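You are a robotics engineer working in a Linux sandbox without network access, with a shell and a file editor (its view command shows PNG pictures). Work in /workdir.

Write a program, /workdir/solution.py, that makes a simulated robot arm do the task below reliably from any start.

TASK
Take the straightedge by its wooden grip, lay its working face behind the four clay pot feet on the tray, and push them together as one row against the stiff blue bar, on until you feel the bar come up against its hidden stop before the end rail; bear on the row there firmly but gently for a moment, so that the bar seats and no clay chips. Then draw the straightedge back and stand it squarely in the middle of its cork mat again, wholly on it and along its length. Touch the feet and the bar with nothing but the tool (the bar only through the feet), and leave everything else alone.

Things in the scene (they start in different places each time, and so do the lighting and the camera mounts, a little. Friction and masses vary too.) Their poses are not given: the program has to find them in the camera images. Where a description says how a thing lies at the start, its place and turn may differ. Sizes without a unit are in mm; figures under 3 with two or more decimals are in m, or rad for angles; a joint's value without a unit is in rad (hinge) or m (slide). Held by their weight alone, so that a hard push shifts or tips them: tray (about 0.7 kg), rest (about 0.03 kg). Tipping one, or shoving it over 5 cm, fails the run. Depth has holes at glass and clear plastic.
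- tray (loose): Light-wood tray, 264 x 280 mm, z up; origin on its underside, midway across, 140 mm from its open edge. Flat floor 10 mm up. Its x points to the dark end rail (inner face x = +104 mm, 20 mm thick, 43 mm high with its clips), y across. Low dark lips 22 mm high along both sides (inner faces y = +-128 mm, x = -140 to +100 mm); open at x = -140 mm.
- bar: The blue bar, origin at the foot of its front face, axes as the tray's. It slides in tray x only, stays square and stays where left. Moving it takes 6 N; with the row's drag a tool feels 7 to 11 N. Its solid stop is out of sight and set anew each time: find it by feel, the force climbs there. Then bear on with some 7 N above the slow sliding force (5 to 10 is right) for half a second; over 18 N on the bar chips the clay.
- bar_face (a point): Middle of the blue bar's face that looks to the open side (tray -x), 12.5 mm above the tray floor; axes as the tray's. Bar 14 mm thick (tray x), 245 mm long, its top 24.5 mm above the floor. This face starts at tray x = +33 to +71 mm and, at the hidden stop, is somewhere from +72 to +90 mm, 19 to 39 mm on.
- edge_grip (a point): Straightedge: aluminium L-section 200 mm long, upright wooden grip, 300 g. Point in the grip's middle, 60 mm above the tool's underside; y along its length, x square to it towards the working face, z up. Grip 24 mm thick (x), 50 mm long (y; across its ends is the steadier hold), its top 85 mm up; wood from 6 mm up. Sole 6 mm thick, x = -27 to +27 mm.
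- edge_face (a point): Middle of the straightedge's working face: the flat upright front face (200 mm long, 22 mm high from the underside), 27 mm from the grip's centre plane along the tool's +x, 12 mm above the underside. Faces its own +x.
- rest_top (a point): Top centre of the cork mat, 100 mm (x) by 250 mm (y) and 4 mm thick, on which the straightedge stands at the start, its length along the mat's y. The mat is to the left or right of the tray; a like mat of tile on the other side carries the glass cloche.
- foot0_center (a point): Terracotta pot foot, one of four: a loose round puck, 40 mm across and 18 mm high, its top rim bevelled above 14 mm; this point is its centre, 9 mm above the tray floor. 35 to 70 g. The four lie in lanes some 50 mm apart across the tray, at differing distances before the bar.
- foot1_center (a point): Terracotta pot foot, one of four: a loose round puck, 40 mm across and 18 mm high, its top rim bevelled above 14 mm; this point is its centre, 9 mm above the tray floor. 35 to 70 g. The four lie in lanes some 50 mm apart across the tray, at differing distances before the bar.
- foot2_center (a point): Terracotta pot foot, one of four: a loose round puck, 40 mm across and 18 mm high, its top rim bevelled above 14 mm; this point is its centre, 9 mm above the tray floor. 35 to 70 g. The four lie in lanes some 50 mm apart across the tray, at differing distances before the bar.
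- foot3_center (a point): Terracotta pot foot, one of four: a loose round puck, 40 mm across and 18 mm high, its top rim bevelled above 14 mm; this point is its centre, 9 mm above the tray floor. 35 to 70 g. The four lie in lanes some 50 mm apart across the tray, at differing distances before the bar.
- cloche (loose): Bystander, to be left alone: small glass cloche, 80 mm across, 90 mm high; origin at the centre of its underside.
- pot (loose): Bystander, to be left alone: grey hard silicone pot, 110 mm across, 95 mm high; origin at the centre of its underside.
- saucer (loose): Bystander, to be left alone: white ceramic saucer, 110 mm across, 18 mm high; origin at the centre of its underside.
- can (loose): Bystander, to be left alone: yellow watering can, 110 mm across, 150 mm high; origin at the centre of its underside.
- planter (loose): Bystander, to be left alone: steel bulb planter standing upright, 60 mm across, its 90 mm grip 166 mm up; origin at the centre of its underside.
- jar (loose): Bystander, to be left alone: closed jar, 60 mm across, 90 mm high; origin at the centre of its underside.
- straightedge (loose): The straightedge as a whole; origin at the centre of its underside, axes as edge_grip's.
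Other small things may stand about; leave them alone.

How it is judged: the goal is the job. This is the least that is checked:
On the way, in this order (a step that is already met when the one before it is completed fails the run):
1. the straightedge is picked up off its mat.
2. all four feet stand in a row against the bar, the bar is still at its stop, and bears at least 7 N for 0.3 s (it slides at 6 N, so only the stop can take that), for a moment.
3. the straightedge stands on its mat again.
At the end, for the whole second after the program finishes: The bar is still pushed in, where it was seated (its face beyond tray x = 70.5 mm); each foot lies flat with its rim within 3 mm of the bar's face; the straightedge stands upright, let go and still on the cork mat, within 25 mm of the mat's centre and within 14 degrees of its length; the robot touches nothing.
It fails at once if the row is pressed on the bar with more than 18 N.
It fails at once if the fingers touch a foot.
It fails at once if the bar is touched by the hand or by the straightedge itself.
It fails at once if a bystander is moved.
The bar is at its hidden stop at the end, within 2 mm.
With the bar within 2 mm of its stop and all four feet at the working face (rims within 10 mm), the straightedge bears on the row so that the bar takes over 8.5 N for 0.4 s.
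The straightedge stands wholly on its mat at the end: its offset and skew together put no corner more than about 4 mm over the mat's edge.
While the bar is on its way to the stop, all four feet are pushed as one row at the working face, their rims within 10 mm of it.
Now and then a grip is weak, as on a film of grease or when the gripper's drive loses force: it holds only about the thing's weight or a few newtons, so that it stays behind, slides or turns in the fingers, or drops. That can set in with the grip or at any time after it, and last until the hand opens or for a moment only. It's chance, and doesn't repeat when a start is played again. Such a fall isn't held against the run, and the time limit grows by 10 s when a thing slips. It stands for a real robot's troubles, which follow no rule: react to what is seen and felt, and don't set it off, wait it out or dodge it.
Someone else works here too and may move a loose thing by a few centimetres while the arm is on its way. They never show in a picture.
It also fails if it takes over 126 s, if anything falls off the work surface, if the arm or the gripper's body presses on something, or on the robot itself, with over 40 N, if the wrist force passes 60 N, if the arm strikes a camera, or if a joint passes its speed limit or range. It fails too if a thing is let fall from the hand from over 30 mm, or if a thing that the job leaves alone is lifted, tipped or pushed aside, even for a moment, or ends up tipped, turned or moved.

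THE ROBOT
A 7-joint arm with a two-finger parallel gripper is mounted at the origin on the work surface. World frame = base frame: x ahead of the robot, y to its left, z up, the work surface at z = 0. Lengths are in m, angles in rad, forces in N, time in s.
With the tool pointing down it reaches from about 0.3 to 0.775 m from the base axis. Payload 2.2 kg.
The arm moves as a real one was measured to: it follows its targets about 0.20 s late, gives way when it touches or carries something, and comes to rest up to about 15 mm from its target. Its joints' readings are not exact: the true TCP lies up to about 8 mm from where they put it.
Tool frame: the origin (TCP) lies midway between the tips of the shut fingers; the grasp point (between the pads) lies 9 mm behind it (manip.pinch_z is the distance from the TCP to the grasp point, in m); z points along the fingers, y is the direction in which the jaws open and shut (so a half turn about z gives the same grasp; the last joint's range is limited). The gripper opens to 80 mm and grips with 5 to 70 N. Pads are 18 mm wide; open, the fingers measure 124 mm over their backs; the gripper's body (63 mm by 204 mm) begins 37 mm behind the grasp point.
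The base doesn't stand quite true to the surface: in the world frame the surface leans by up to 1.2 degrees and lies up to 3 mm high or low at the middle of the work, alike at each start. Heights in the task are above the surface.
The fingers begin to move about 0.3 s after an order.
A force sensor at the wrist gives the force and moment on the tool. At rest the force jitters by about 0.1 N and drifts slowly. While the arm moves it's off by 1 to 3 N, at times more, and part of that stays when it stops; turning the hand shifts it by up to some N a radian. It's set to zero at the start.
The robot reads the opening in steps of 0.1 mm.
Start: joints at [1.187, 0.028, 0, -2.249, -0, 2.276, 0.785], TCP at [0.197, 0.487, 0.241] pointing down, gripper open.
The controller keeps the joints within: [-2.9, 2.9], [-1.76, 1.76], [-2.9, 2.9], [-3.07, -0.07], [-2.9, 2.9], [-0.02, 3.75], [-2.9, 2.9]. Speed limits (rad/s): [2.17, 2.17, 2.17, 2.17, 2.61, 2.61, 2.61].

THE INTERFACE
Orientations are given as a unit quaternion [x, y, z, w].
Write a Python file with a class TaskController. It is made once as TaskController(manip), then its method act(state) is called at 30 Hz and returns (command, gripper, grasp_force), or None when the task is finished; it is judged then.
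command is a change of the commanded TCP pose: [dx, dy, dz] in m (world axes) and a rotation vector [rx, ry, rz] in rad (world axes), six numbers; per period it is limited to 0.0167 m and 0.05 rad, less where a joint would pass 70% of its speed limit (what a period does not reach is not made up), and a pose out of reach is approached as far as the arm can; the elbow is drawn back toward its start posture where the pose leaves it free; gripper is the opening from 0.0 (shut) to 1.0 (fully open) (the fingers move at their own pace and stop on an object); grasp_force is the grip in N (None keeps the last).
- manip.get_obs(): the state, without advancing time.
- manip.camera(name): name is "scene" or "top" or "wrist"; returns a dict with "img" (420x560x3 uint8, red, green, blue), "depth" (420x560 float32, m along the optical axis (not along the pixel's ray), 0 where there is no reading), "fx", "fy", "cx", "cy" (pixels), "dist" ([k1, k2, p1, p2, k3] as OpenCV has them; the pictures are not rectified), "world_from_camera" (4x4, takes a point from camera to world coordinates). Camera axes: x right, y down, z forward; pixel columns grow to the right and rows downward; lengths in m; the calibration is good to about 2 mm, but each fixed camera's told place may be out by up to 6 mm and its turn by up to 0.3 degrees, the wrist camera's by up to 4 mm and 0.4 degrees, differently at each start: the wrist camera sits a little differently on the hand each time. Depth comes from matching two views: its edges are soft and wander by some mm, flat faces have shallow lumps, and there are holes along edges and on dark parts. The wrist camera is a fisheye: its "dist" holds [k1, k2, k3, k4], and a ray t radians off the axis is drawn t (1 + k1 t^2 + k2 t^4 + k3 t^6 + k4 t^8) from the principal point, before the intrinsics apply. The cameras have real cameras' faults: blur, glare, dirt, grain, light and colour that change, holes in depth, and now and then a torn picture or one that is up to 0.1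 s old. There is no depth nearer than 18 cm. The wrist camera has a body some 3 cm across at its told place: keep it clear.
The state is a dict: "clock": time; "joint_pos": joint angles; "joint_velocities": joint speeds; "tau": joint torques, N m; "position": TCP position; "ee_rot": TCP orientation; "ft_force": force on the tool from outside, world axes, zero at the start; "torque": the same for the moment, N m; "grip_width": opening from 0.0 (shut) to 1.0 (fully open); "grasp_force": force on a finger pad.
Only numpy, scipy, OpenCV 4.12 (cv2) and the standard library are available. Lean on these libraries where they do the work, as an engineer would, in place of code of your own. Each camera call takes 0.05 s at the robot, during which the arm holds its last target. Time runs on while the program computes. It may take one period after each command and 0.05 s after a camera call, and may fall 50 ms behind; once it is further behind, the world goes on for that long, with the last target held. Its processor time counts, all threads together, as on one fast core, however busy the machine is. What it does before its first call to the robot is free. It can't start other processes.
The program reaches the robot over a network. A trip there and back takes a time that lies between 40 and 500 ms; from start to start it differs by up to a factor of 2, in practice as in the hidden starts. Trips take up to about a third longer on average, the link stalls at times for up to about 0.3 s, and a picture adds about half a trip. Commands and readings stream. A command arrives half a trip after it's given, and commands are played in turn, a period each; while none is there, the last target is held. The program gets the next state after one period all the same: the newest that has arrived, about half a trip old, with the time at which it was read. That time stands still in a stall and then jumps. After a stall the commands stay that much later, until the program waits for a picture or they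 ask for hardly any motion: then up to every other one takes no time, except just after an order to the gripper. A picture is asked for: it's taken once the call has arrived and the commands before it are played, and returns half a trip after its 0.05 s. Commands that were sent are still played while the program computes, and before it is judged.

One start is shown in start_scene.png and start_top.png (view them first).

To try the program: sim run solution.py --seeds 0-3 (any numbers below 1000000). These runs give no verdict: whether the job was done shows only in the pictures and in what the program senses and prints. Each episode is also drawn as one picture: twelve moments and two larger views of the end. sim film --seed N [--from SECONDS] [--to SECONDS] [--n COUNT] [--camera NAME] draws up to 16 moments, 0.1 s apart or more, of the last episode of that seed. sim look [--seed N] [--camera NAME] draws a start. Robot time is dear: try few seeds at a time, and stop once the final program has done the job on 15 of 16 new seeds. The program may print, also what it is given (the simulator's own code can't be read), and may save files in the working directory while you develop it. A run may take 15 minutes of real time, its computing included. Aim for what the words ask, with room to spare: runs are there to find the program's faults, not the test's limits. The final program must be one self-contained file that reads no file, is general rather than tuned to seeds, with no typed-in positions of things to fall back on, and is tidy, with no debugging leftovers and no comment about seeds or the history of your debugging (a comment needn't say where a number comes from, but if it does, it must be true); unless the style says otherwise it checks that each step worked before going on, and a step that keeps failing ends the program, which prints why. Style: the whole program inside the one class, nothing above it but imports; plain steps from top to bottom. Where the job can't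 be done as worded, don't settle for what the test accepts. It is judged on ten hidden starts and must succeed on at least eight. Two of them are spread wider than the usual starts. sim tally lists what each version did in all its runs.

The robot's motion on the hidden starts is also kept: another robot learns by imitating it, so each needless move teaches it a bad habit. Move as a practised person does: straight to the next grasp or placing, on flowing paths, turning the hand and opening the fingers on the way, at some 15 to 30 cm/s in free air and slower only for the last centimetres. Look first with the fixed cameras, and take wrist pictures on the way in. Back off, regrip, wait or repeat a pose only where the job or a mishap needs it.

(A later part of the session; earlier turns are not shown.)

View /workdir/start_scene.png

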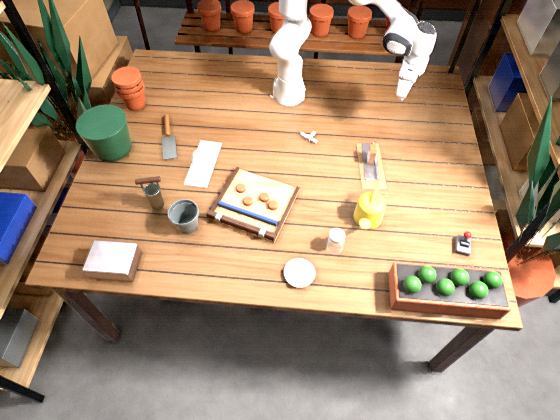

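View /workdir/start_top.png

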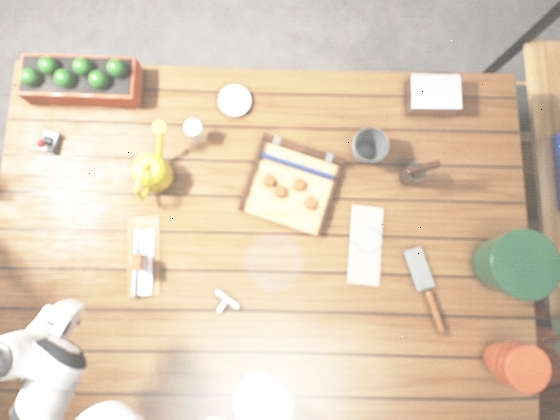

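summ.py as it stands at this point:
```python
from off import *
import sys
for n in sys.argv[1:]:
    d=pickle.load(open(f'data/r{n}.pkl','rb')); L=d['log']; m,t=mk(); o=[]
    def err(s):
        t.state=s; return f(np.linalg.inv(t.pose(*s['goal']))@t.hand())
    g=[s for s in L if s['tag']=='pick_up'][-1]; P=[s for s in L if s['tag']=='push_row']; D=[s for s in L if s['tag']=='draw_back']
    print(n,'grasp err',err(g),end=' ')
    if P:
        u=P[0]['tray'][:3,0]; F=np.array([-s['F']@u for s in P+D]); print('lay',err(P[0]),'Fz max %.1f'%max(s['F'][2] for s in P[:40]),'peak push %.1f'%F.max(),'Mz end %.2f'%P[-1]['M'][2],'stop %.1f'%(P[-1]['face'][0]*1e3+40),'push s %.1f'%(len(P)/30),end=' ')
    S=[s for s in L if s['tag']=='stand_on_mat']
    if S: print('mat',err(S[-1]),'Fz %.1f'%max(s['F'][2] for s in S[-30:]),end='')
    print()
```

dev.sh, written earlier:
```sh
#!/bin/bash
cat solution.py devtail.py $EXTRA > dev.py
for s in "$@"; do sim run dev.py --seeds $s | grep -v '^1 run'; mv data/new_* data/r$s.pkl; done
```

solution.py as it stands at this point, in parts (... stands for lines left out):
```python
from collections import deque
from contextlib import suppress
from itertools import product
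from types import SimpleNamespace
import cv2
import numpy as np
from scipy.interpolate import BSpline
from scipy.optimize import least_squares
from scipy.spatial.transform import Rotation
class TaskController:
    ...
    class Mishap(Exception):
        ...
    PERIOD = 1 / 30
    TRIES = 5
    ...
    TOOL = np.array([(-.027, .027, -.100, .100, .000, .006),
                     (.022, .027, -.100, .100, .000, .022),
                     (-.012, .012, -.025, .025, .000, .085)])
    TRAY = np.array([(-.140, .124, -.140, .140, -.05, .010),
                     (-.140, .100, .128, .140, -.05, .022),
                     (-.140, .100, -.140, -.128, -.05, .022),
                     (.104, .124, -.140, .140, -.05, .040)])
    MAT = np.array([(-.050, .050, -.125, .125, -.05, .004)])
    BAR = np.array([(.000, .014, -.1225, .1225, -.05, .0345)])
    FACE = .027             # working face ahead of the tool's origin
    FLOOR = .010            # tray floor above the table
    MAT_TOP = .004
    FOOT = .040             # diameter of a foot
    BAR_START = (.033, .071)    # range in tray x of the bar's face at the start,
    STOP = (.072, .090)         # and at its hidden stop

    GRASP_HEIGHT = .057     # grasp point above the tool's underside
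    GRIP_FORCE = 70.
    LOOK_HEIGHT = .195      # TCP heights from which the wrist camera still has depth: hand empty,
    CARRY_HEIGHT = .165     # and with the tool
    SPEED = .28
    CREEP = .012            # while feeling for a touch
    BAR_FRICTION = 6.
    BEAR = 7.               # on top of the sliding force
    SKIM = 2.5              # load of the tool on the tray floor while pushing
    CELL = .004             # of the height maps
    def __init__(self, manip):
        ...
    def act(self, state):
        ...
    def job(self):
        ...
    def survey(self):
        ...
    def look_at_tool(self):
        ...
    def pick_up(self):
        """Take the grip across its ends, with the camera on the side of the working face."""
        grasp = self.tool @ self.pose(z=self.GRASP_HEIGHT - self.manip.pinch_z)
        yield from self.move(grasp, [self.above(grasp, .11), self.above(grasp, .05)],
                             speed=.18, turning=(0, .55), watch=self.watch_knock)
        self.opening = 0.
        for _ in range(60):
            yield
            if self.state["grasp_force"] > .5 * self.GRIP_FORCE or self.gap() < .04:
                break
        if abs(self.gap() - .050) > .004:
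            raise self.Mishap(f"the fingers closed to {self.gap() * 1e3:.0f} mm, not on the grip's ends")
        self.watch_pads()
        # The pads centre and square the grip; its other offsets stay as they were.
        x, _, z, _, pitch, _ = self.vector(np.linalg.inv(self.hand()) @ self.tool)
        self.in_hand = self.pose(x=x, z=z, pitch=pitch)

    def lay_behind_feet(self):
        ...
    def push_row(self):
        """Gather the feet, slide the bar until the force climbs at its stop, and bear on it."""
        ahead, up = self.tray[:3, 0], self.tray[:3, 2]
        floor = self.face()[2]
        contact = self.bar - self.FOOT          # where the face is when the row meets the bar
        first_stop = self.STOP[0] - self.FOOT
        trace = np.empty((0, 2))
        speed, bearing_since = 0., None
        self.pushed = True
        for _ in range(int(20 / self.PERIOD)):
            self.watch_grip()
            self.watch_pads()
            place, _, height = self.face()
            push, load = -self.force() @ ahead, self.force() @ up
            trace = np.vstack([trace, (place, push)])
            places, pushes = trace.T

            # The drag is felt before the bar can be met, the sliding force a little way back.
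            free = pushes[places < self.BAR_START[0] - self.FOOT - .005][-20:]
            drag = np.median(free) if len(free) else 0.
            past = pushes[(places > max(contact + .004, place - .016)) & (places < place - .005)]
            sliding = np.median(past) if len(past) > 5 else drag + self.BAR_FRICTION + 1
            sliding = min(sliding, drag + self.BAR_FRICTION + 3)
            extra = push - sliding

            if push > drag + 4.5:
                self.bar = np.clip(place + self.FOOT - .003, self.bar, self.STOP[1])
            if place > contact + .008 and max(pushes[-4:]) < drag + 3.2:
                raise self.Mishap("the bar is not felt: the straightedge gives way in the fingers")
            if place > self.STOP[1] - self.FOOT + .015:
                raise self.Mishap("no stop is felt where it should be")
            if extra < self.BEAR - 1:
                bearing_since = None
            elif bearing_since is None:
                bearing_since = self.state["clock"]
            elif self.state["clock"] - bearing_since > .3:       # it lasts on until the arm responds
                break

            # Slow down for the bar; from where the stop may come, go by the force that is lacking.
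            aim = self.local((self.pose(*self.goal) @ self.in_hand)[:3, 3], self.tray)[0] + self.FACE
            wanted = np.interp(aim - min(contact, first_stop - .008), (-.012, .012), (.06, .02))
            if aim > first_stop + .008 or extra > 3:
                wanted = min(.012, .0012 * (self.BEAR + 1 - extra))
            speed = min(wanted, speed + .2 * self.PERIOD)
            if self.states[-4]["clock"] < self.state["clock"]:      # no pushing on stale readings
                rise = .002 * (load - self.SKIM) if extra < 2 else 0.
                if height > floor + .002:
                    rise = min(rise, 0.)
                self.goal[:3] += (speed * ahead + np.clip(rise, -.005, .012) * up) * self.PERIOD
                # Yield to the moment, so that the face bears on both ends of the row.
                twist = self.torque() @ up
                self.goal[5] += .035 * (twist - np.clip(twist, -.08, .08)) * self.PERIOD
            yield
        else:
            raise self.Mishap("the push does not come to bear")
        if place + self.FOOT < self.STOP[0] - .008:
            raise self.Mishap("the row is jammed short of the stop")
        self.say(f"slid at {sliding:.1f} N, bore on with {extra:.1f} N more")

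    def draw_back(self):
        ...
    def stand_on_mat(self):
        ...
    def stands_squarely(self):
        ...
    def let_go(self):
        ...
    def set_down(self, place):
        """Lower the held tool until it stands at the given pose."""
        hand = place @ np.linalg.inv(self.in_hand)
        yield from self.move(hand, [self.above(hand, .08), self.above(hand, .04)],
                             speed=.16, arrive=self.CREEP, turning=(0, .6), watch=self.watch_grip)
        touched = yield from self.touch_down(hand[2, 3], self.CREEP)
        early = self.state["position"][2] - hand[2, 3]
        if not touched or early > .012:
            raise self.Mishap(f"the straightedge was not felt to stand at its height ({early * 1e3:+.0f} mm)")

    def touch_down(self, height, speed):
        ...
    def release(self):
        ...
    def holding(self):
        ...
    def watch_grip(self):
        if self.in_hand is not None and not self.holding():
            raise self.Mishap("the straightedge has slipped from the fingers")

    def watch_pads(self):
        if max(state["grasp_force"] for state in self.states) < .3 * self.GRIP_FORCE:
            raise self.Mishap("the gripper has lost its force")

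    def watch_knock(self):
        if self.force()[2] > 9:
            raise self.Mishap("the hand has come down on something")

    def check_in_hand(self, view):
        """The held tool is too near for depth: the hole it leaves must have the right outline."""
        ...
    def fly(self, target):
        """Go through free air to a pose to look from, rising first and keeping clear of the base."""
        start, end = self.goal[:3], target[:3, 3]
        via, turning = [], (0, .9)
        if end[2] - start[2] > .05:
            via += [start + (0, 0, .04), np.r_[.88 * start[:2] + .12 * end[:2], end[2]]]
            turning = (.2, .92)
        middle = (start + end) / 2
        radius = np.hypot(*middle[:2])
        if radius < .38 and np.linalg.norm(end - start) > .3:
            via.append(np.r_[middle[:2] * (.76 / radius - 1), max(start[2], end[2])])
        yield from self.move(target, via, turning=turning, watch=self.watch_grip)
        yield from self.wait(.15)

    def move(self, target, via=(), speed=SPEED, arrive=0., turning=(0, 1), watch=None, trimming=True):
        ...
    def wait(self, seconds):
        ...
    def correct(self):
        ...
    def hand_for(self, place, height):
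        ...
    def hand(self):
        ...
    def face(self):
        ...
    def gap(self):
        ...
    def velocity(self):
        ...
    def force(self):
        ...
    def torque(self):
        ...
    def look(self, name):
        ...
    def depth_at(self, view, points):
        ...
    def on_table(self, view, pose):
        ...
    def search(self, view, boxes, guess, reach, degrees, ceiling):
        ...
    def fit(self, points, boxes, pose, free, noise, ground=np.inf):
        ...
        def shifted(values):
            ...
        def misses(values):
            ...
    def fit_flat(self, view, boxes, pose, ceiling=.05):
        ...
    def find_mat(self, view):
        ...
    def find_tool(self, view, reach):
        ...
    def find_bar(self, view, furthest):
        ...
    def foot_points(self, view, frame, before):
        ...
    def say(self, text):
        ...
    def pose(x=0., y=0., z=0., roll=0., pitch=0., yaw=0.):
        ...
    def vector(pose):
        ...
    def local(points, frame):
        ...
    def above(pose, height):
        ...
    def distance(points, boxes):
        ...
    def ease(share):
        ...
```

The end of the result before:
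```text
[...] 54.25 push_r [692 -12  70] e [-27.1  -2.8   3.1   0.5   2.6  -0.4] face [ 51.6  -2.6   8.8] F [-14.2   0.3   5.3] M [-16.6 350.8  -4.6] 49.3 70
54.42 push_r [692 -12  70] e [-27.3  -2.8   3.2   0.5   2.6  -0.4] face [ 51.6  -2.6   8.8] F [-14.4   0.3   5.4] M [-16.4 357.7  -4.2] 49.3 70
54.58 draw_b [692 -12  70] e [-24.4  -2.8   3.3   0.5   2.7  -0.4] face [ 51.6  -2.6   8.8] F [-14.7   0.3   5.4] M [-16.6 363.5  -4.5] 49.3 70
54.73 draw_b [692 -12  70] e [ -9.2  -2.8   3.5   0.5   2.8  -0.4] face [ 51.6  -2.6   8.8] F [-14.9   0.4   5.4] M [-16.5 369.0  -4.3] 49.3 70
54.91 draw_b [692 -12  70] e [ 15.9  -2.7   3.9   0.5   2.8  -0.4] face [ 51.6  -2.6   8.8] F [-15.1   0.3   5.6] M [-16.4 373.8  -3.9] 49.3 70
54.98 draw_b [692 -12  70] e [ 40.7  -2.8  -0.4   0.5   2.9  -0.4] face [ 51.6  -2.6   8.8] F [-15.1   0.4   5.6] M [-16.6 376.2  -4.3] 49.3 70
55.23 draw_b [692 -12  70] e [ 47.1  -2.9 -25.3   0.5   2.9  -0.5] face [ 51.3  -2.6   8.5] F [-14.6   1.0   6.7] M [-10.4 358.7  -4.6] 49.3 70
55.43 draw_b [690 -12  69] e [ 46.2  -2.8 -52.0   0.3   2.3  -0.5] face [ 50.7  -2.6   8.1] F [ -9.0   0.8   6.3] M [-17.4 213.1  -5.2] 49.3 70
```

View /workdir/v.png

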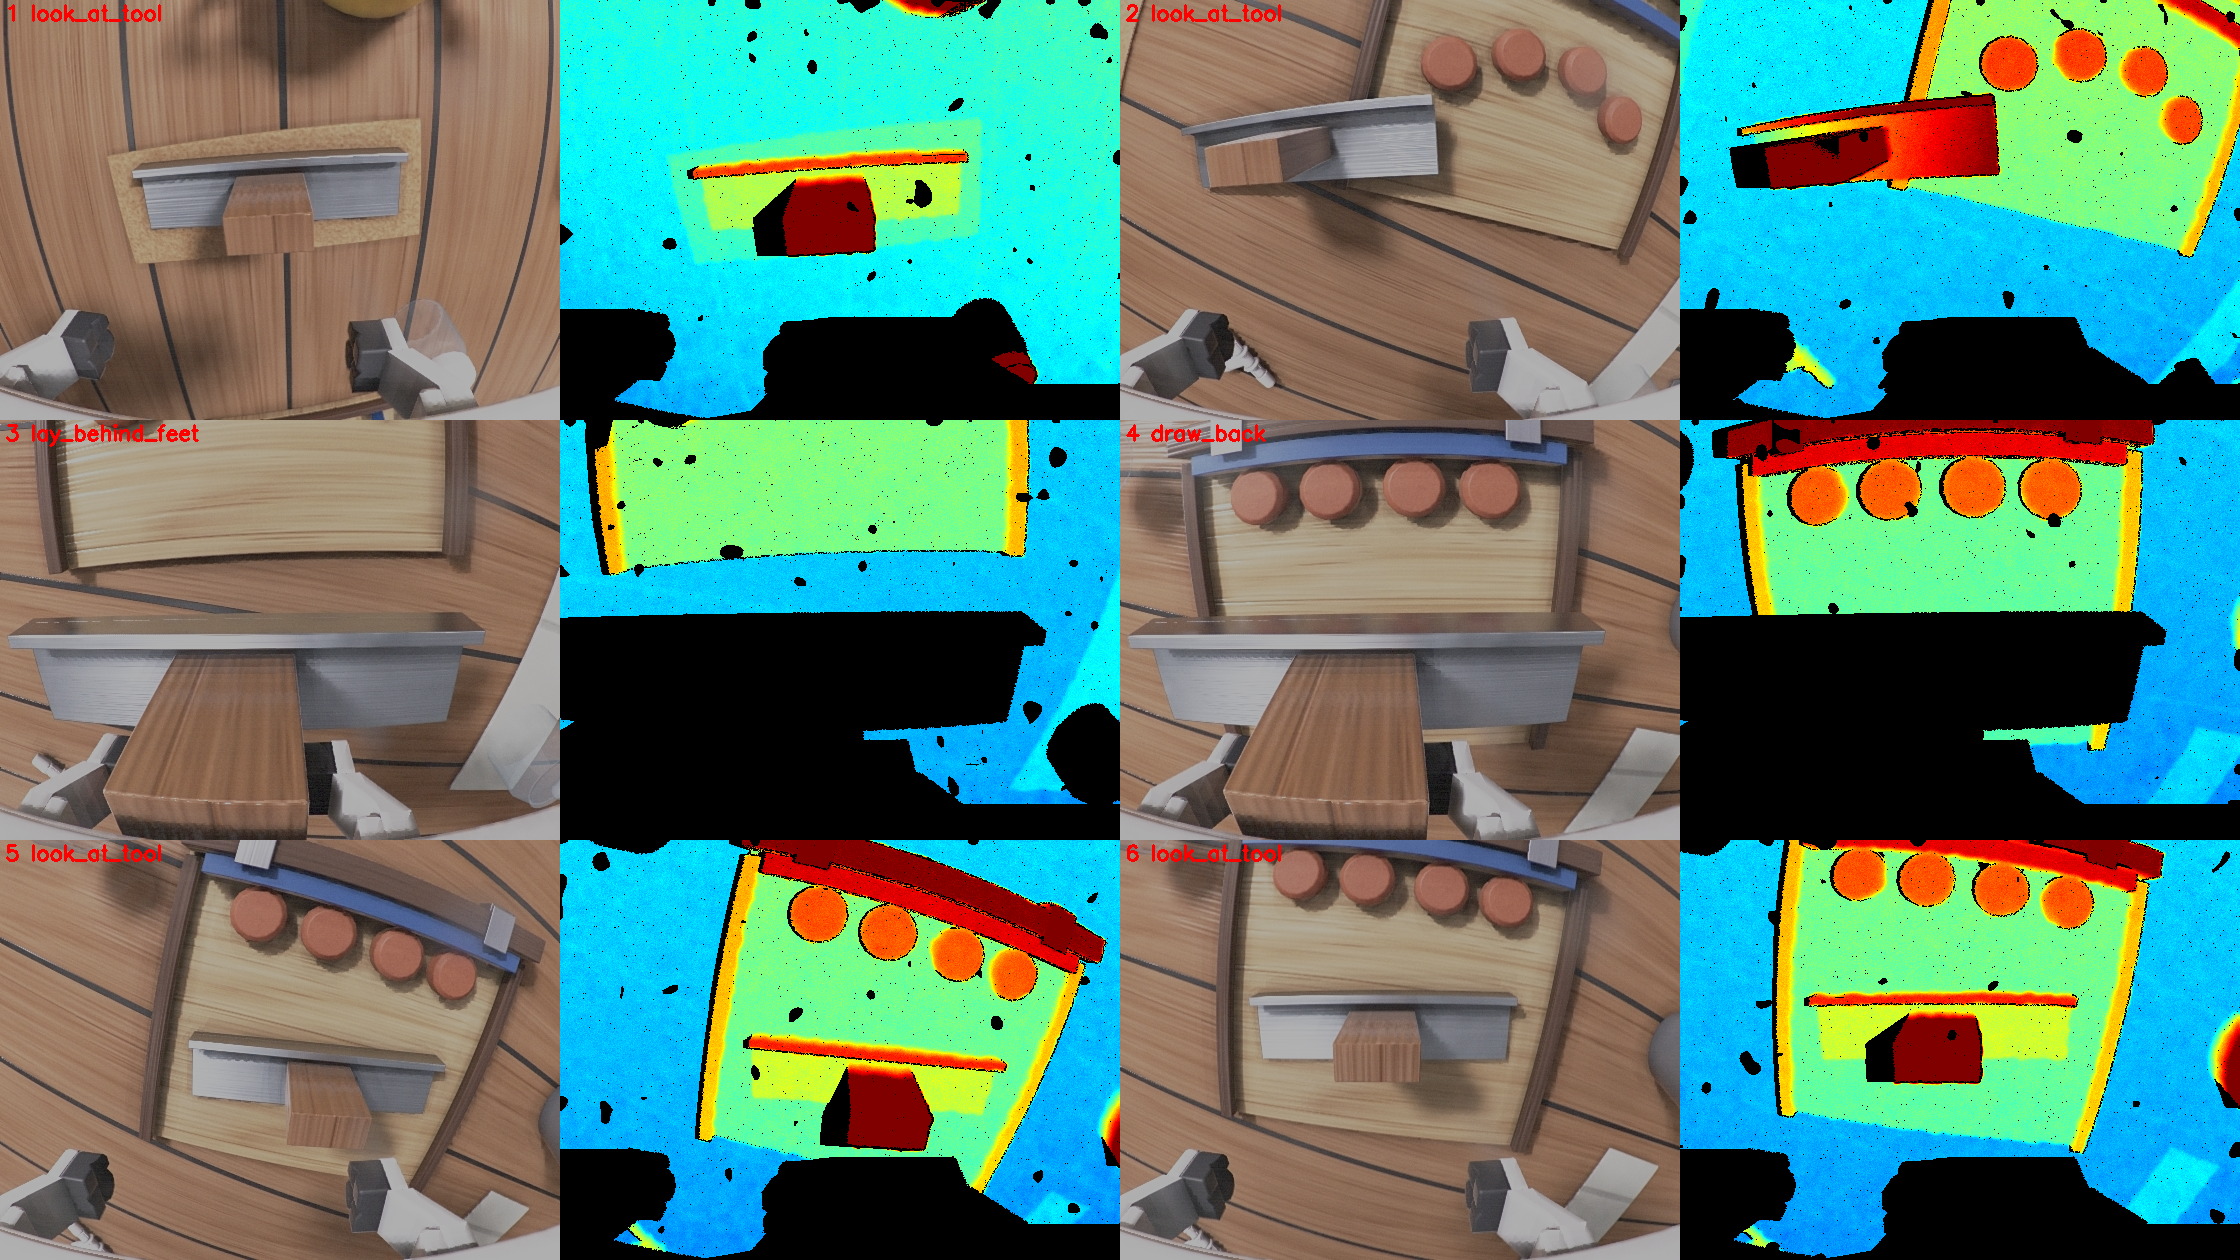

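```bash
cd /workdir; python3 - <<'E'
s=open('solution.py').read()
def rep(a,b):
    global s
    assert s.count(a)==1,(s.count(a),a); s=s.replace(a,b)
rep("GRASP_HEIGHT = .057","GRASP_HEIGHT = .056")
rep("""        self.opening = 0.
        for _ in range(60):
            yield
""","""        for _ in range(30):
            if np.hypot(*self.local(self.state["position"], grasp)[:2]) < .005:
                break
            self.watch_knock()
            self.correct()
            yield
        self.opening = 0.
        for tick in range(60):
            if tick < 9:                        # until the fingers begin to move
                self.correct()
            yield
""")
rep("early > .012","early > .008")
rep("drag = np.median(free) if len(free) else 0.","drag = min(np.median(free), 4.) if len(free) else 0.")
rep("turning=turning, watch=self.watch_grip)","turning=turning, watch=self.watch_lift)")
rep("    def watch_knock(self):",'''    def watch_lift(self):
        self.watch_grip()
        if self.in_hand is not None and self.state["position"][2] < self.GRASP_HEIGHT + .04:
            self.watch_pads()

    def watch_knock(self):''')
open('solution.py','w').write(s)
E
cat > injD.py <<'E'
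_sv=TaskController.survey; _db=TaskController.draw_back
def _s(s):
    _sv(s); s.tool=s.tool@s.pose(.035,-.03,yaw=.15); s.tray=s.tray@s.pose(SG*.045,.025,yaw=-.12)
def _d(s):
    yield from _db(s)
    s.mat=s.mat@s.pose(SG*.045,-.03,yaw=.15)
TaskController.survey=_s; TaskController.draw_back=_d
E
echo "SG=1" > p.py; echo "SG=-1" > n.py; EXTRA="injD.py p.py" ./dev.sh 17; EXTRA="injD.py n.py" ./dev.sh 18; python3 summ.py 17 18; python3 marg.py 17 18; cat solution.py
```

```text
seed 17: ran (30.33 s, 0.73 s of it while the program computed)
  peaks (forces smoothed over 0.04 s; joint_speed as a share of its limit): {'wrist_N': 14.47, 'joint_speed': 0.4}
  printed:
     19.0 s  slid at 7.5 N, bore on with 6.5 N more
     21.1 s  bar at 82 mm, 3.8 feet, widest gap -1.1 mm
     28.7 s  straightedge -2, 0 mm and 0.1 deg off the mat's middle
     28.7 s  done
seed 17 drawn, picture: /workdir/pics/film_26_17.png
seed 18: ran (31.66 s, 0.77 s of it while the program computed)
  peaks (forces smoothed over 0.04 s; joint_speed as a share of its limit): {'wrist_N': 15.05, 'joint_speed': 0.38}
  printed:
     20.1 s  slid at 7.8 N, bore on with 6.5 N more
     22.2 s  bar at 84 mm, 3.8 feet, widest gap -0.8 mm
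     30.1 s  straightedge -4, -5 mm and -0.1 deg off the mat's middle
     30.1 s  done
seed 18 drawn, picture: /workdir/pics/film_27_18.png
17 grasp err [ 0.2  3.  -0.3  0.5 -0.2 -0.4] lay [-3.9  3.5 13.7  0.   0.4 -0.3] Fz max 4.3 peak push 14.0 Mz end -0.08 stop 81.3 push s 7.0 mat [-0.7  1.1  0.   0.   0.4 -0.1] Fz 7.6
18 grasp err [-0.3  2.4  0.4  0.6  0.   0.2] lay [-1.6  0.8 11.5 -0.3 -0.1  0. ] Fz max 5.3 peak push 14.3 Mz end -0.09 stop 81.7 push s 7.8 mat [-2.6 -2.4  0.   0.2  0.4  0.1] Fz 5.3
run 17
   look_at_tool sc0.91 share 0.96 moved [-31.   20.8   2.2  -1.5  -0.2  -4.3] lean [0.6 0.7]
   lay_behind_feet sc0.91 moved [-23.5 -35.8   2.5  -0.7  -1.2   8. ] x (-10, 6) y (-13, 30) z (-19, 22) p (-8, 12) 
   _d x (-9, 8) y (-12, 30) z (-23, 20) p (-11, 10) 
   stand_on_mat sc0.92 moved [-39.9  38.2  -0.1  -0.1  -0.1  -8.5] x (-9, 8) y (-11, 30) z (-25, 18) p (-11, 10) 
   look_at_tool sc0.91 share 0.96 moved [-0.5 -4.1 -0.6 -0.1 -0.4 -0.2] lean [0.6 0.6]
run 18
   look_at_tool sc0.91 share 0.96 moved [-34.2  28.5  15.2  -1.2  -0.3  -3.2] lean [0.5 0.9]
   lay_behind_feet sc0.87 moved [ 52.8 -17.9  15.9  -0.   -1.2   7.9] x (-9, 8) y (-15, 30) z (-23, 23) p (-10, 11) 
   _d x (-8, 9) y (-14, 30) z (-26, 21) p (-11, 10) 
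   stand_on_mat sc0.98 moved [48.8 23.5 -0.  -0.   0.1 -8.5] x (-9, 8) y (-30, 30) z (-25, 26) p (-10, 10) 
   look_at_tool sc0.91 share 0.96 moved [ 1.  -5.8 -0.2 -0.5 -0.7 -0.9] lean [0.5 0.8]
from collections import deque
from contextlib import suppress
from itertools import product
from types import SimpleNamespace

import cv2
import numpy as np
from scipy.interpolate import BSpline
from scipy.optimize import least_squares
from scipy.spatial.transform import Rotation


class TaskController:
    """Pushes the four pot feet and the bar home with the straightedge, then puts it back.

    The steps are generators that yield once per control period. Poses are 4x4 matrices in the
    world frame, or six numbers (x, y, z, roll, pitch, yaw). The hand's frame is the TCP frame
    turned z up, so that its x points to the wrist camera's side. Units: m, rad, N, s.
    """

    class Mishap(Exception):
        """A step did not work; the message says how."""

    PERIOD = 1 / 30
    TRIES = 5

    # Shapes as boxes (x0, x1, y0, y1, z0, z1) in their own frames. Those that lie flat on the
    # table reach down into it, so that table seen where they should be counts against a fit.
    TOOL = np.array([(-.027, .027, -.100, .100, .000, .006),
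                     (.022, .027, -.100, .100, .000, .022),
                     (-.012, .012, -.025, .025, .000, .085)])
    TRAY = np.array([(-.140, .124, -.140, .140, -.05, .010),
                     (-.140, .100, .128, .140, -.05, .022),
                     (-.140, .100, -.140, -.128, -.05, .022),
                     (.104, .124, -.140, .140, -.05, .040)])
    MAT = np.array([(-.050, .050, -.125, .125, -.05, .004)])
    BAR = np.array([(.000, .014, -.1225, .1225, -.05, .0345)])
    FACE = .027             # working face ahead of the tool's origin
    FLOOR = .010            # tray floor above the table
    MAT_TOP = .004
    FOOT = .040             # diameter of a foot
    BAR_START = (.033, .071)    # range in tray x of the bar's face at the start,
    STOP = (.072, .090)         # and at its hidden stop

    GRASP_HEIGHT = .056     # grasp point above the tool's underside
    GRIP_FORCE = 70.
    LOOK_HEIGHT = .195      # TCP heights from which the wrist camera still has depth: hand empty,
    CARRY_HEIGHT = .165     # and with the tool
    SPEED = .28
    CREEP = .012            # while feeling for a touch
    BAR_FRICTION = 6.
    BEAR = 7.               # on top of the sliding force
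    SKIM = 2.5              # load of the tool on the tray floor while pushing
    CELL = .004             # of the height maps

    def __init__(self, manip):
        cv2.setNumThreads(1)
        self.manip = manip
        self.steps = self.job()
        self.state = None
        self.rays = {}
        self.opening = 1.
        self.goal = None                    # where the hand should be
        self.trim = np.zeros(6)             # added to the goal against the arm's sag and friction
        self.sent = None                    # the pose commanded so far
        self.history = deque(maxlen=33)     # of goal and trim
        self.states = deque(maxlen=6)
        self.rest_force = np.zeros(3)
        self.rest_torque = np.zeros(3)
        self.lean = np.zeros(2)             # slope of the table
        self.tray = self.tool = self.mat = None
        self.bar = None                     # tray x of the bar's face
        self.in_hand = None                 # the tool in the hand's frame, while it is held
        self.pushed = self.seated = False

    def act(self, state):
        self.state = state
        self.states.append(state)
        if self.goal is None:
            self.goal = self.vector(self.hand())
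            self.sent = self.goal.copy()
        if self.holding():
            self.tool = self.hand() @ self.in_hand
        try:
            next(self.steps)
        except StopIteration:
            return None
        self.history.append(np.r_[self.goal, self.trim])
        before = self.sent
        self.sent = before + np.clip(self.goal + self.trim - before,
                                     [-.012] * 3 + [-.045] * 3, [.012] * 3 + [.045] * 3)
        turn = Rotation.from_euler("xyz", self.sent[3:]) * Rotation.from_euler("xyz", before[3:]).inv()
        return np.r_[self.sent[:3] - before[:3], turn.as_rotvec()], self.opening, self.GRIP_FORCE

    # ---------------------------------------------------------------- the job

    def job(self):
        for _ in range(self.TRIES):
            try:
                if self.tool is None:
                    self.survey()
                yield from self.look_at_tool()
                if not (self.seated and self.stands_squarely()):
                    yield from self.pick_up()
                    if not self.seated:
                        yield from self.lay_behind_feet()
                        yield from self.push_row()
                        yield from self.draw_back()
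                    yield from self.stand_on_mat()
                    yield from self.look_at_tool()
                    if not self.stands_squarely():
                        raise self.Mishap("the straightedge does not stand squarely on its mat")
                self.say("done")
                return
            except self.Mishap as mishap:
                reason = str(mishap)
                self.say(f"mishap: {reason}")
                yield from self.let_go()
        self.say(f"giving up after {self.TRIES} tries: {reason}")

    def survey(self):
        """Find the tray, its bar and the straightedge with the top camera."""
        view = self.look("top")
        middle = self.pose(x=.55)
        tray, tray_score = self.search(view, self.TRAY, middle, (.25, .35), np.arange(-66, 67, 6), .06)
        tool, tool_score = self.search(view, self.TOOL, middle, (.35, .60), np.arange(0, 180, 10), .13)
        if min(tray_score, tool_score) < .6:
            raise self.Mishap("the top camera does not show the tray and the straightedge")
        self.tray = self.fit_flat(view, self.TRAY, tray)
        if self.find_bar(view, self.BAR_START[1]) is None:
            raise self.Mishap("the top camera does not show the bar")
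        self.tool = tool

    def look_at_tool(self):
        """Go over the straightedge with the open hand and find it, and its mat if that is near."""
        for wider in (0, .05, .12):
            x, y, _, _, _, yaw = self.vector(self.tool)
            yield from self.fly(self.pose(x, y, self.LOOK_HEIGHT + wider, yaw=yaw))
            view = self.look("wrist")
            tool = self.find_tool(view, .09 + wider)
            if tool is not None:
                break
        else:
            raise self.Mishap("the straightedge is not to be seen standing where it was")
        self.tool = tool
        if self.mat is None:
            self.mat = tool
        if np.linalg.norm(self.local(tool[:3, 3], self.mat)) < .08:
            mat = self.find_mat(view)
            self.mat = self.mat if mat is None else mat
        if self.pushed and abs(self.local(tool[:3, 3], self.tray)).max() < .14:
            self.seated = False                 # a mishap on the tray may have upset the row
            self.find_bar(view, self.STOP[1])

    def pick_up(self):
        """Take the grip across its ends, with the camera on the side of the working face."""
        grasp = self.tool @ self.pose(z=self.GRASP_HEIGHT - self.manip.pinch_z)
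        yield from self.move(grasp, [self.above(grasp, .11), self.above(grasp, .05)],
                             speed=.18, turning=(0, .55), watch=self.watch_knock)
        for _ in range(30):
            if np.hypot(*self.local(self.state["position"], grasp)[:2]) < .005:
                break
            self.watch_knock()
            self.correct()
            yield
        self.opening = 0.
        for tick in range(60):
            if tick < 9:                        # until the fingers begin to move
                self.correct()
            yield
            if self.state["grasp_force"] > .5 * self.GRIP_FORCE or self.gap() < .04:
                break
        if abs(self.gap() - .050) > .004:
            raise self.Mishap(f"the fingers closed to {self.gap() * 1e3:.0f} mm, not on the grip's ends")
        self.watch_pads()
        # The pads centre and square the grip; its other offsets stay as they were.
        x, _, z, _, pitch, _ = self.vector(np.linalg.inv(self.hand()) @ self.tool)
        self.in_hand = self.pose(x=x, z=z, pitch=pitch)

    def lay_behind_feet(self):
        """Carry the tool to the tray's open edge, look, and set it down behind the last foot."""
        for back in (.18, .22, .14):
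            yield from self.fly(self.hand_for(self.tray @ self.pose(x=-back), self.CARRY_HEIGHT))
            view = self.look("wrist")
            self.check_in_hand(view)
            tray, score = self.search(view, self.TRAY, self.tray, (.07, .07), np.arange(-18, 19, 3), .032)
            tray = self.fit_flat(view, self.TRAY, tray)
            x, y, _ = self.local(view.points, tray).T
            if score > .6 and np.sum((abs(x + .147) < .005) & (abs(y) < .12)) > 100:
                break
        else:
            raise self.Mishap("the tray's open edge is not to be seen")
        self.tray = tray
        # The floor is known to be free up to the last foot, or as far as the picture reaches.
        free = min(np.percentile(x[abs(y) < .1], 99), self.BAR_START[0] - 2 * self.FOOT)
        feet = self.foot_points(view, tray, free)
        if len(feet) > 30:
            free = np.sort(feet[:, 0])[10]
        yield from self.set_down(tray @ self.pose(x=free - .018 - self.FACE, z=self.FLOOR))

    def push_row(self):
        """Gather the feet, slide the bar until the force climbs at its stop, and bear on it."""
        ahead, up = self.tray[:3, 0], self.tray[:3, 2]
        floor = self.face()[2]
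        contact = self.bar - self.FOOT          # where the face is when the row meets the bar
        first_stop = self.STOP[0] - self.FOOT
        trace = np.empty((0, 2))
        speed, bearing_since = 0., None
        self.pushed = True
        for _ in range(int(20 / self.PERIOD)):
            self.watch_grip()
            self.watch_pads()
            place, _, height = self.face()
            push, load = -self.force() @ ahead, self.force() @ up
            trace = np.vstack([trace, (place, push)])
            places, pushes = trace.T

            # The drag is felt before the bar can be met, the sliding force a little way back.
            free = pushes[places < self.BAR_START[0] - self.FOOT - .005][-20:]
            drag = min(np.median(free), 4.) if len(free) else 0.
            past = pushes[(places > max(contact + .004, place - .016)) & (places < place - .005)]
            sliding = np.median(past) if len(past) > 5 else drag + self.BAR_FRICTION + 1
            sliding = min(sliding, drag + self.BAR_FRICTION + 3)
            extra = push - sliding

            if push > drag + 4.5:
                self.bar = np.clip(place + self.FOOT - .003, self.bar, self.STOP[1])
            if place > contact + .008 and max(pushes[-4:]) < drag + 3.2:
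                raise self.Mishap("the bar is not felt: the straightedge gives way in the fingers")
            if place > self.STOP[1] - self.FOOT + .015:
                raise self.Mishap("no stop is felt where it should be")
            if extra < self.BEAR - 1:
                bearing_since = None
            elif bearing_since is None:
                bearing_since = self.state["clock"]
            elif self.state["clock"] - bearing_since > .3:       # it lasts on until the arm responds
                break

            # Slow down for the bar; from where the stop may come, go by the force that is lacking.
            aim = self.local((self.pose(*self.goal) @ self.in_hand)[:3, 3], self.tray)[0] + self.FACE
            wanted = np.interp(aim - min(contact, first_stop - .008), (-.012, .012), (.06, .02))
            if aim > first_stop + .008 or extra > 3:
                wanted = min(.012, .0012 * (self.BEAR + 1 - extra))
            speed = min(wanted, speed + .2 * self.PERIOD)
            if self.states[-4]["clock"] < self.state["clock"]:      # no pushing on stale readings
                rise = .002 * (load - self.SKIM) if extra < 2 else 0.
                if height > floor + .002:
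                    rise = min(rise, 0.)
                self.goal[:3] += (speed * ahead + np.clip(rise, -.005, .012) * up) * self.PERIOD
                # Yield to the moment, so that the face bears on both ends of the row.
                twist = self.torque() @ up
                self.goal[5] += .035 * (twist - np.clip(twist, -.08, .08)) * self.PERIOD
            yield
        else:
            raise self.Mishap("the push does not come to bear")
        if place + self.FOOT < self.STOP[0] - .008:
            raise self.Mishap("the row is jammed short of the stop")
        self.say(f"slid at {sliding:.1f} N, bore on with {extra:.1f} N more")

    def draw_back(self):
< truncated lines 291-420 >
...target[:3, 3]
        via, turning = [], (0, .9)
        if end[2] - start[2] > .05:
            via += [start + (0, 0, .04), np.r_[.88 * start[:2] + .12 * end[:2], end[2]]]
            turning = (.2, .92)
        middle = (start + end) / 2
        radius = np.hypot(*middle[:2])
        if radius < .38 and np.linalg.norm(end - start) > .3:
            via.append(np.r_[middle[:2] * (.76 / radius - 1), max(start[2], end[2])])
        yield from self.move(target, via, turning=turning, watch=self.watch_lift)
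        yield from self.wait(.15)

    def move(self, target, via=(), speed=SPEED, arrive=0., turning=(0, 1), watch=None, trimming=True):
        """Follow a smooth curve drawn toward the via points, turning over a share of the time."""
        start, end = self.goal.copy(), self.vector(target)
        corners = np.array([start[:3], *via, end[:3]])
        degree = min(2, len(corners) - 1)
        knots = np.r_[[0] * degree, np.linspace(0, 1, len(corners) - degree + 1), [1] * degree]
        curve = BSpline(knots, corners, degree)(np.linspace(0, 1, 200))
        run = np.r_[0, np.cumsum(np.linalg.norm(np.diff(curve, axis=0), axis=1))]

        ramp = .45
        turn_time = 1.35 * np.abs(end[3:] - start[3:]).max() / (turning[1] - turning[0])
        count = int(np.ceil(max(run[-1] / speed + ramp, turn_time) / self.PERIOD))
        time = (np.arange(count) + .5) * self.PERIOD
        rising, falling = self.ease(time / ramp), self.ease(time[::-1] / ramp)
        cruise, tail = rising * falling, arrive * rising * (1 - falling) * self.PERIOD
        covered = np.cumsum(cruise * max(run[-1] - tail.sum(), 0) / cruise.sum() + tail)
        turned = self.ease((np.arange(1, count + 1) / count - turning[0]) / (turning[1] - turning[0]))
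        for distance, share in zip(covered, turned):
            if watch:
                watch()
            self.goal = np.r_[[np.interp(distance, run, axis) for axis in curve.T],
                              start[3:] + share * (end[3:] - start[3:])]
            if trimming:
                self.correct()
            yield

    def wait(self, seconds):
        for _ in range(round(seconds / self.PERIOD)):
            yield

    def correct(self):
        """Trim away the hand's distance from its recent path, which leaves its lag alone."""
        history = np.array(self.history)
        goals = history[:-7, :6]
        errors = np.linspace(goals[:-1], goals[1:], 8).reshape(-1, 6) - self.vector(self.hand())
        error = errors[np.argmin(np.linalg.norm(errors * [1, 1, 1, .15, .15, .15], axis=1))]
        limit = np.array([.012] * 3 + [.025] * 3)
        # The hand answers to the trim of some 0.6 s ago, not yet to what was added since.
        needed = history[-18, 6:] + np.clip(error, -limit, limit)
        calm = 1 / (1 + (np.linalg.norm(self.velocity()) / .15) ** 2)
        self.trim = np.clip(self.trim + 2.2 * calm * self.PERIOD * (needed - self.trim), -2 * limit, 2 * limit)

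    def hand_for(self, place, height):
        """The hand pose that holds the tool over a place, with the TCP at the given height."""
        hand = place @ np.linalg.inv(self.in_hand)
        hand[2, 3] = height
        return hand

    # ---------------------------------------------------------------- feeling

    def hand(self):
        hand = np.eye(4)
        hand[:3, :3] = Rotation.from_quat(self.state["ee_rot"]).as_matrix() * [1, -1, -1]
        hand[:3, 3] = self.state["position"]
        return hand

    def face(self):
        """The foot of the held tool's working face, in the tray's frame."""
        return self.local((self.hand() @ self.in_hand @ self.pose(x=self.FACE))[:3, 3], self.tray)

    def gap(self):
        return .08 * self.state["grip_width"]

    def velocity(self):
        first, last = self.states[-4], self.states[-1]
        return (last["position"] - first["position"]) / max(last["clock"] - first["clock"], self.PERIOD)

    def force(self):
        return np.mean([state["ft_force"] for state in self.states][-4:], axis=0) - self.rest_force

    def torque(self):
        return np.mean([state["torque"] for state in self.states][-4:], axis=0) - self.rest_torque

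    # ---------------------------------------------------------------- seeing

    def look(self, name):
        """Take a picture as world points with their heights above the table; tare the wrist."""
        picture = self.manip.camera(name)
        self.state = self.manip.get_obs()
        self.states.extend([self.state] * self.states.maxlen)
        self.history.extend([np.r_[self.goal, self.trim]] * self.history.maxlen)
        self.rest_force, self.rest_torque = self.state["ft_force"], self.state["torque"]

        lens = np.array([[picture["fx"], 0, picture["cx"]], [0, picture["fy"], picture["cy"]], [0, 0, 1]])
        if name not in self.rays:
            rows, columns = picture["depth"].shape
            pixels = np.dstack(np.meshgrid(np.arange(float(columns)), np.arange(float(rows))))
            undistort = cv2.fisheye.undistortPoints if name == "wrist" else cv2.undistortPoints
            stride = 2 if name == "wrist" else 1
            rays = undistort(pixels[::stride, ::stride].reshape(-1, 1, 2), lens, np.asarray(picture["dist"], float))
            self.rays[name] = stride, np.c_[rays.reshape(-1, 2), np.ones(len(rays))]
        stride, rays = self.rays[name]
        depth = picture["depth"][::stride, ::stride].ravel()
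        camera = picture["world_from_camera"]
        points = (rays * depth[:, None])[depth > 0] @ camera[:3, :3].T + camera[:3, 3]
        points = points[(abs(points[:, 0] - .5) < .45) & (abs(points[:, 1]) < .75) & (points[:, 2] > -.04)]
        if len(points) < 3000:
            raise self.Mishap(f"the {name} camera gives no depth")

        # The table is the lowest large plane.
        noise = .0015 if name == "wrist" else .004
        sample = points[::7]
        if self.tray is not None:
            sample = sample[abs(self.local(sample, self.tray)[:, :2]).max(1) > .142]
        design = np.c_[sample[:, :2], np.ones(len(sample))]
        plane = np.r_[self.lean, np.percentile(sample[:, 2] - sample[:, :2] @ self.lean, 12)]
        for band in (2.5, 2, 1.5, 1.5, 1):
            near = abs(design @ plane - sample[:, 2]) < band * noise
            plane = np.linalg.lstsq(design[near], sample[near, 2], rcond=None)[0]
        self.lean = plane[:2]
        table = self.pose(z=plane[2], roll=plane[1], pitch=-plane[0])
        return SimpleNamespace(points=points, heights=self.local(points, table)[:, 2], table=table,
                               noise=noise, picture=picture, lens=lens)

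    def depth_at(self, view, points):
        """The wrist picture's depth readings in the direction of the given world points."""
        seen = self.local(points, view.picture["world_from_camera"])
        pixels = cv2.fisheye.distortPoints((seen[:, :2] / seen[:, 2:])[:, None], view.lens,
                                           np.asarray(view.picture["dist"], float))[:, 0]
        depth = view.picture["depth"]
        columns, rows = np.clip(np.rint(pixels), 0, np.array(depth.shape[::-1]) - 1).astype(int).T
        return depth[rows, columns]

    def on_table(self, view, pose):
        """The pose laid flat on the table as this view shows it."""
        x, y, _, _, _, yaw = self.vector(np.linalg.inv(view.table) @ pose)
        return view.table @ self.pose(x, y, yaw=yaw)

    def search(self, view, boxes, guess, reach, degrees, ceiling):
        """Match a shape to the height map around a guess; gives the pose and a score up to 1."""
        frame = self.on_table(view, guess)
        border = .016
        half = int((np.hypot(abs(boxes[:, :2]).max(), abs(boxes[:, 2:4]).max()) + border) / self.CELL)
        middle = half + np.rint(np.array(reach) / self.CELL).astype(int)
        shape = 2 * middle + 1
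        points = self.local(view.points[view.heights < ceiling], frame)
        cells = np.rint(points[:, :2] / self.CELL).astype(int) + middle
        inside = np.all((cells >= 0) & (cells < shape), axis=1)
        index = np.ravel_multi_index(cells[inside].T, shape)
        count, total = (np.bincount(index, weights, shape.prod()).reshape(shape).astype(np.float32)
                        for weights in (None, np.maximum(points[inside, 2], 0)))
        seen = (count > 0).astype(np.float32)
        heights = total / np.maximum(count, 1)

        grid = np.dstack(np.mgrid[-half:half + 1, -half:half + 1]) * self.CELL
        best = (-1., frame)
        for yaw in np.radians(degrees):
            own = grid @ self.pose(yaw=yaw)[:2, :2]
            beyond = np.maximum(boxes[:, [0, 2]] - own[..., None, :], own[..., None, :] - boxes[:, [1, 3]]).max(-1)
            model = (np.clip(.5 - beyond / self.CELL, 0, 1) * boxes[:, 5]).max(-1).astype(np.float32)
            window = (beyond.min(-1) < border).astype(np.float32)
            common, expected, found = (cv2.matchTemplate(image, template, cv2.TM_CCORR) for image, template in
                                       ((heights, model), (seen, model ** 2), (heights ** 2, window)))
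            _, score, _, (column, row) = cv2.minMaxLoc(2 * common / (expected + found + .02 * np.sum(model ** 2)))
            if score > best[0]:
                x, y = (np.array([row, column]) + half - middle) * self.CELL
                best = (score, frame @ self.pose(x, y, yaw=yaw))
        return best[1], best[0]

    def fit(self, points, boxes, pose, free, noise, ground=np.inf):
        """Refine the free ones of a pose's six numbers so that the points lie on the shape."""
        points = self.local(points[::len(points) // 2500 + 1], pose)

        def shifted(values):
            six = np.zeros(6)
            six[free] = values
            return self.pose(*six)

        def misses(values):
            own = self.local(points, shifted(values))
            return np.minimum(self.distance(own, boxes), own[:, 2] + ground)

        result = least_squares(misses, np.zeros(len(free)), loss="cauchy", f_scale=noise, max_nfev=15,
                               x_scale=np.array([.002] * 3 + [.02] * 3)[free], ftol=1e-4)
        return pose @ shifted(result.x)

    def fit_flat(self, view, boxes, pose, ceiling=.05):
        """Refine a thing that lies flat on the table, from the points near its edges."""
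        own = self.local(view.points, pose)
        near = (view.heights < ceiling) & (abs(own[:, :2]).max(1) < .16)
        outline = boxes[:1] + [0, 0, 0, 0, -1, 1]
        rim = self.distance(own[near], outline)
        return self.fit(view.points[near][(rim < .012) & (rim > -.024)], boxes, pose, [0, 1, 5], view.noise, 0.)

    def find_mat(self, view):
        mat, score = self.search(view, self.MAT, self.mat, (.07, .07), np.arange(-24, 25, 4), .007)
        return self.fit_flat(view, self.MAT, mat, .007) if score > .7 else None

    def find_tool(self, view, reach):
        """The straightedge's pose, which may be tilted; None if it is not seen standing."""
        rough, _ = self.search(view, self.TOOL, self.tool, (reach, reach), np.arange(-60, 61, 10), .13)
        own = self.local(view.points, rough)
        points = view.points[(abs(own[:, 0]) < .08) & (abs(own[:, 1]) < .14) & (view.heights < .13)]
        grip = own[(abs(own[:, 0]) < .015) & (abs(own[:, 1]) < .025), 2]
        if len(grip) < 30:
            return None
        top = rough @ self.pose(z=np.percentile(grip, 80))
        for pitch, yaw in product((0, .4, -.4), (0, np.pi)):
            tool = top @ self.pose(pitch=pitch, yaw=yaw) @ self.pose(z=-self.TOOL[2, 5])
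            for band in (.02, .01, .004):
                own = self.local(points, tool)
                near = (own[:, 2] > .003) & (self.distance(own, self.TOOL) < band)
                if near.sum() > 100:
                    tool = self.fit(points[near], self.TOOL, tool, [0, 1, 2, 3, 4, 5], band / 4)
            # Little may lie off the shape, and the grip's top and both wings of the face must show.
            own = self.local(points, tool)
            own = own[(own[:, 2] > .003) & (abs(own[:, 0]) < .03) & (abs(own[:, 1]) < .1)]
            _, y, z = own[abs(self.distance(own, self.TOOL)) < .002].T
            parts = (z > .08, (z > .015) & (y > .05), (z > .015) & (y < -.05))
            if len(z) > .85 * len(own) and min(part.sum() for part in parts) > 30 and tool[2, 2] > .8:
                return tool
        return None

    def find_bar(self, view, furthest):
        """Note the tray x of the bar's face and give its frame on the table; None if not seen."""
        tray = self.on_table(view, self.tray)
        own = self.local(view.points, tray)
        near = (abs(own[:, 1]) < .11) & (own[:, 0] > .02) & (own[:, 0] < furthest + .02) & (own[:, 2] < .05)
        x, z = own[near, 0], own[near, 2]
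        faces = np.arange(self.BAR_START[0] - .004, furthest + .004, .001)
        on_top = abs(z - self.BAR[0, 5]) < 2 * view.noise
        shares = [on_top[strip].sum() / (strip.sum() + 20) for strip in abs(x - faces[:, None] - .007) < .007]
        if max(shares) < .25:
            return None
        bar = tray @ self.pose(x=faces[np.argmax(shares)])
        own = self.local(view.points[near], bar)
        top = (abs(own[:, 0] - .007) < .013) & (abs(own[:, 2] - self.BAR[0, 5]) < 1.5 * view.noise)
        if top.sum() > 30:
            bar = self.fit(view.points[near][top], self.BAR, bar, [0, 5], view.noise)
        self.bar = self.local(bar[:3, 3], tray)[0]
        return bar

    def foot_points(self, view, frame, before):
        """What stands as high as a foot between the tray's lips, in the given frame."""
        own = self.local(view.points, frame)
        return own[(abs(own[:, 1]) < .115) & (own[:, 0] > -.14) & (own[:, 0] < before)
                   & (abs(own[:, 2] - self.FLOOR - .016) < .005)]

    # ---------------------------------------------------------------- small helpers

    def say(self, text):
        print(f"{self.state['clock']:5.1f} s  {text}")

    @staticmethod
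    def pose(x=0., y=0., z=0., roll=0., pitch=0., yaw=0.):
        matrix = np.eye(4)
        matrix[:3, :3] = Rotation.from_euler("xyz", (roll, pitch, yaw)).as_matrix()
        matrix[:3, 3] = x, y, z
        return matrix

    @staticmethod
    def vector(pose):
        return np.r_[pose[:3, 3], Rotation.from_matrix(pose[:3, :3]).as_euler("xyz")]

    @staticmethod
    def local(points, frame):
        return (points - frame[:3, 3]) @ frame[:3, :3]

    @staticmethod
    def above(pose, height):
        return pose[:3, 3] + height * pose[:3, 2]

    @staticmethod
    def distance(points, boxes):
        """Signed distance of points from a shape made of boxes."""
        beyond = np.maximum(boxes[:, ::2] - points[:, None], points[:, None] - boxes[:, 1::2])
        return (np.linalg.norm(np.maximum(beyond, 0), axis=2) + np.minimum(beyond.max(2), 0)).min(1)

    @staticmethod
    def ease(share):
        share = np.clip(share, 0, 1)
        return share * share * (3 - 2 * share)
```

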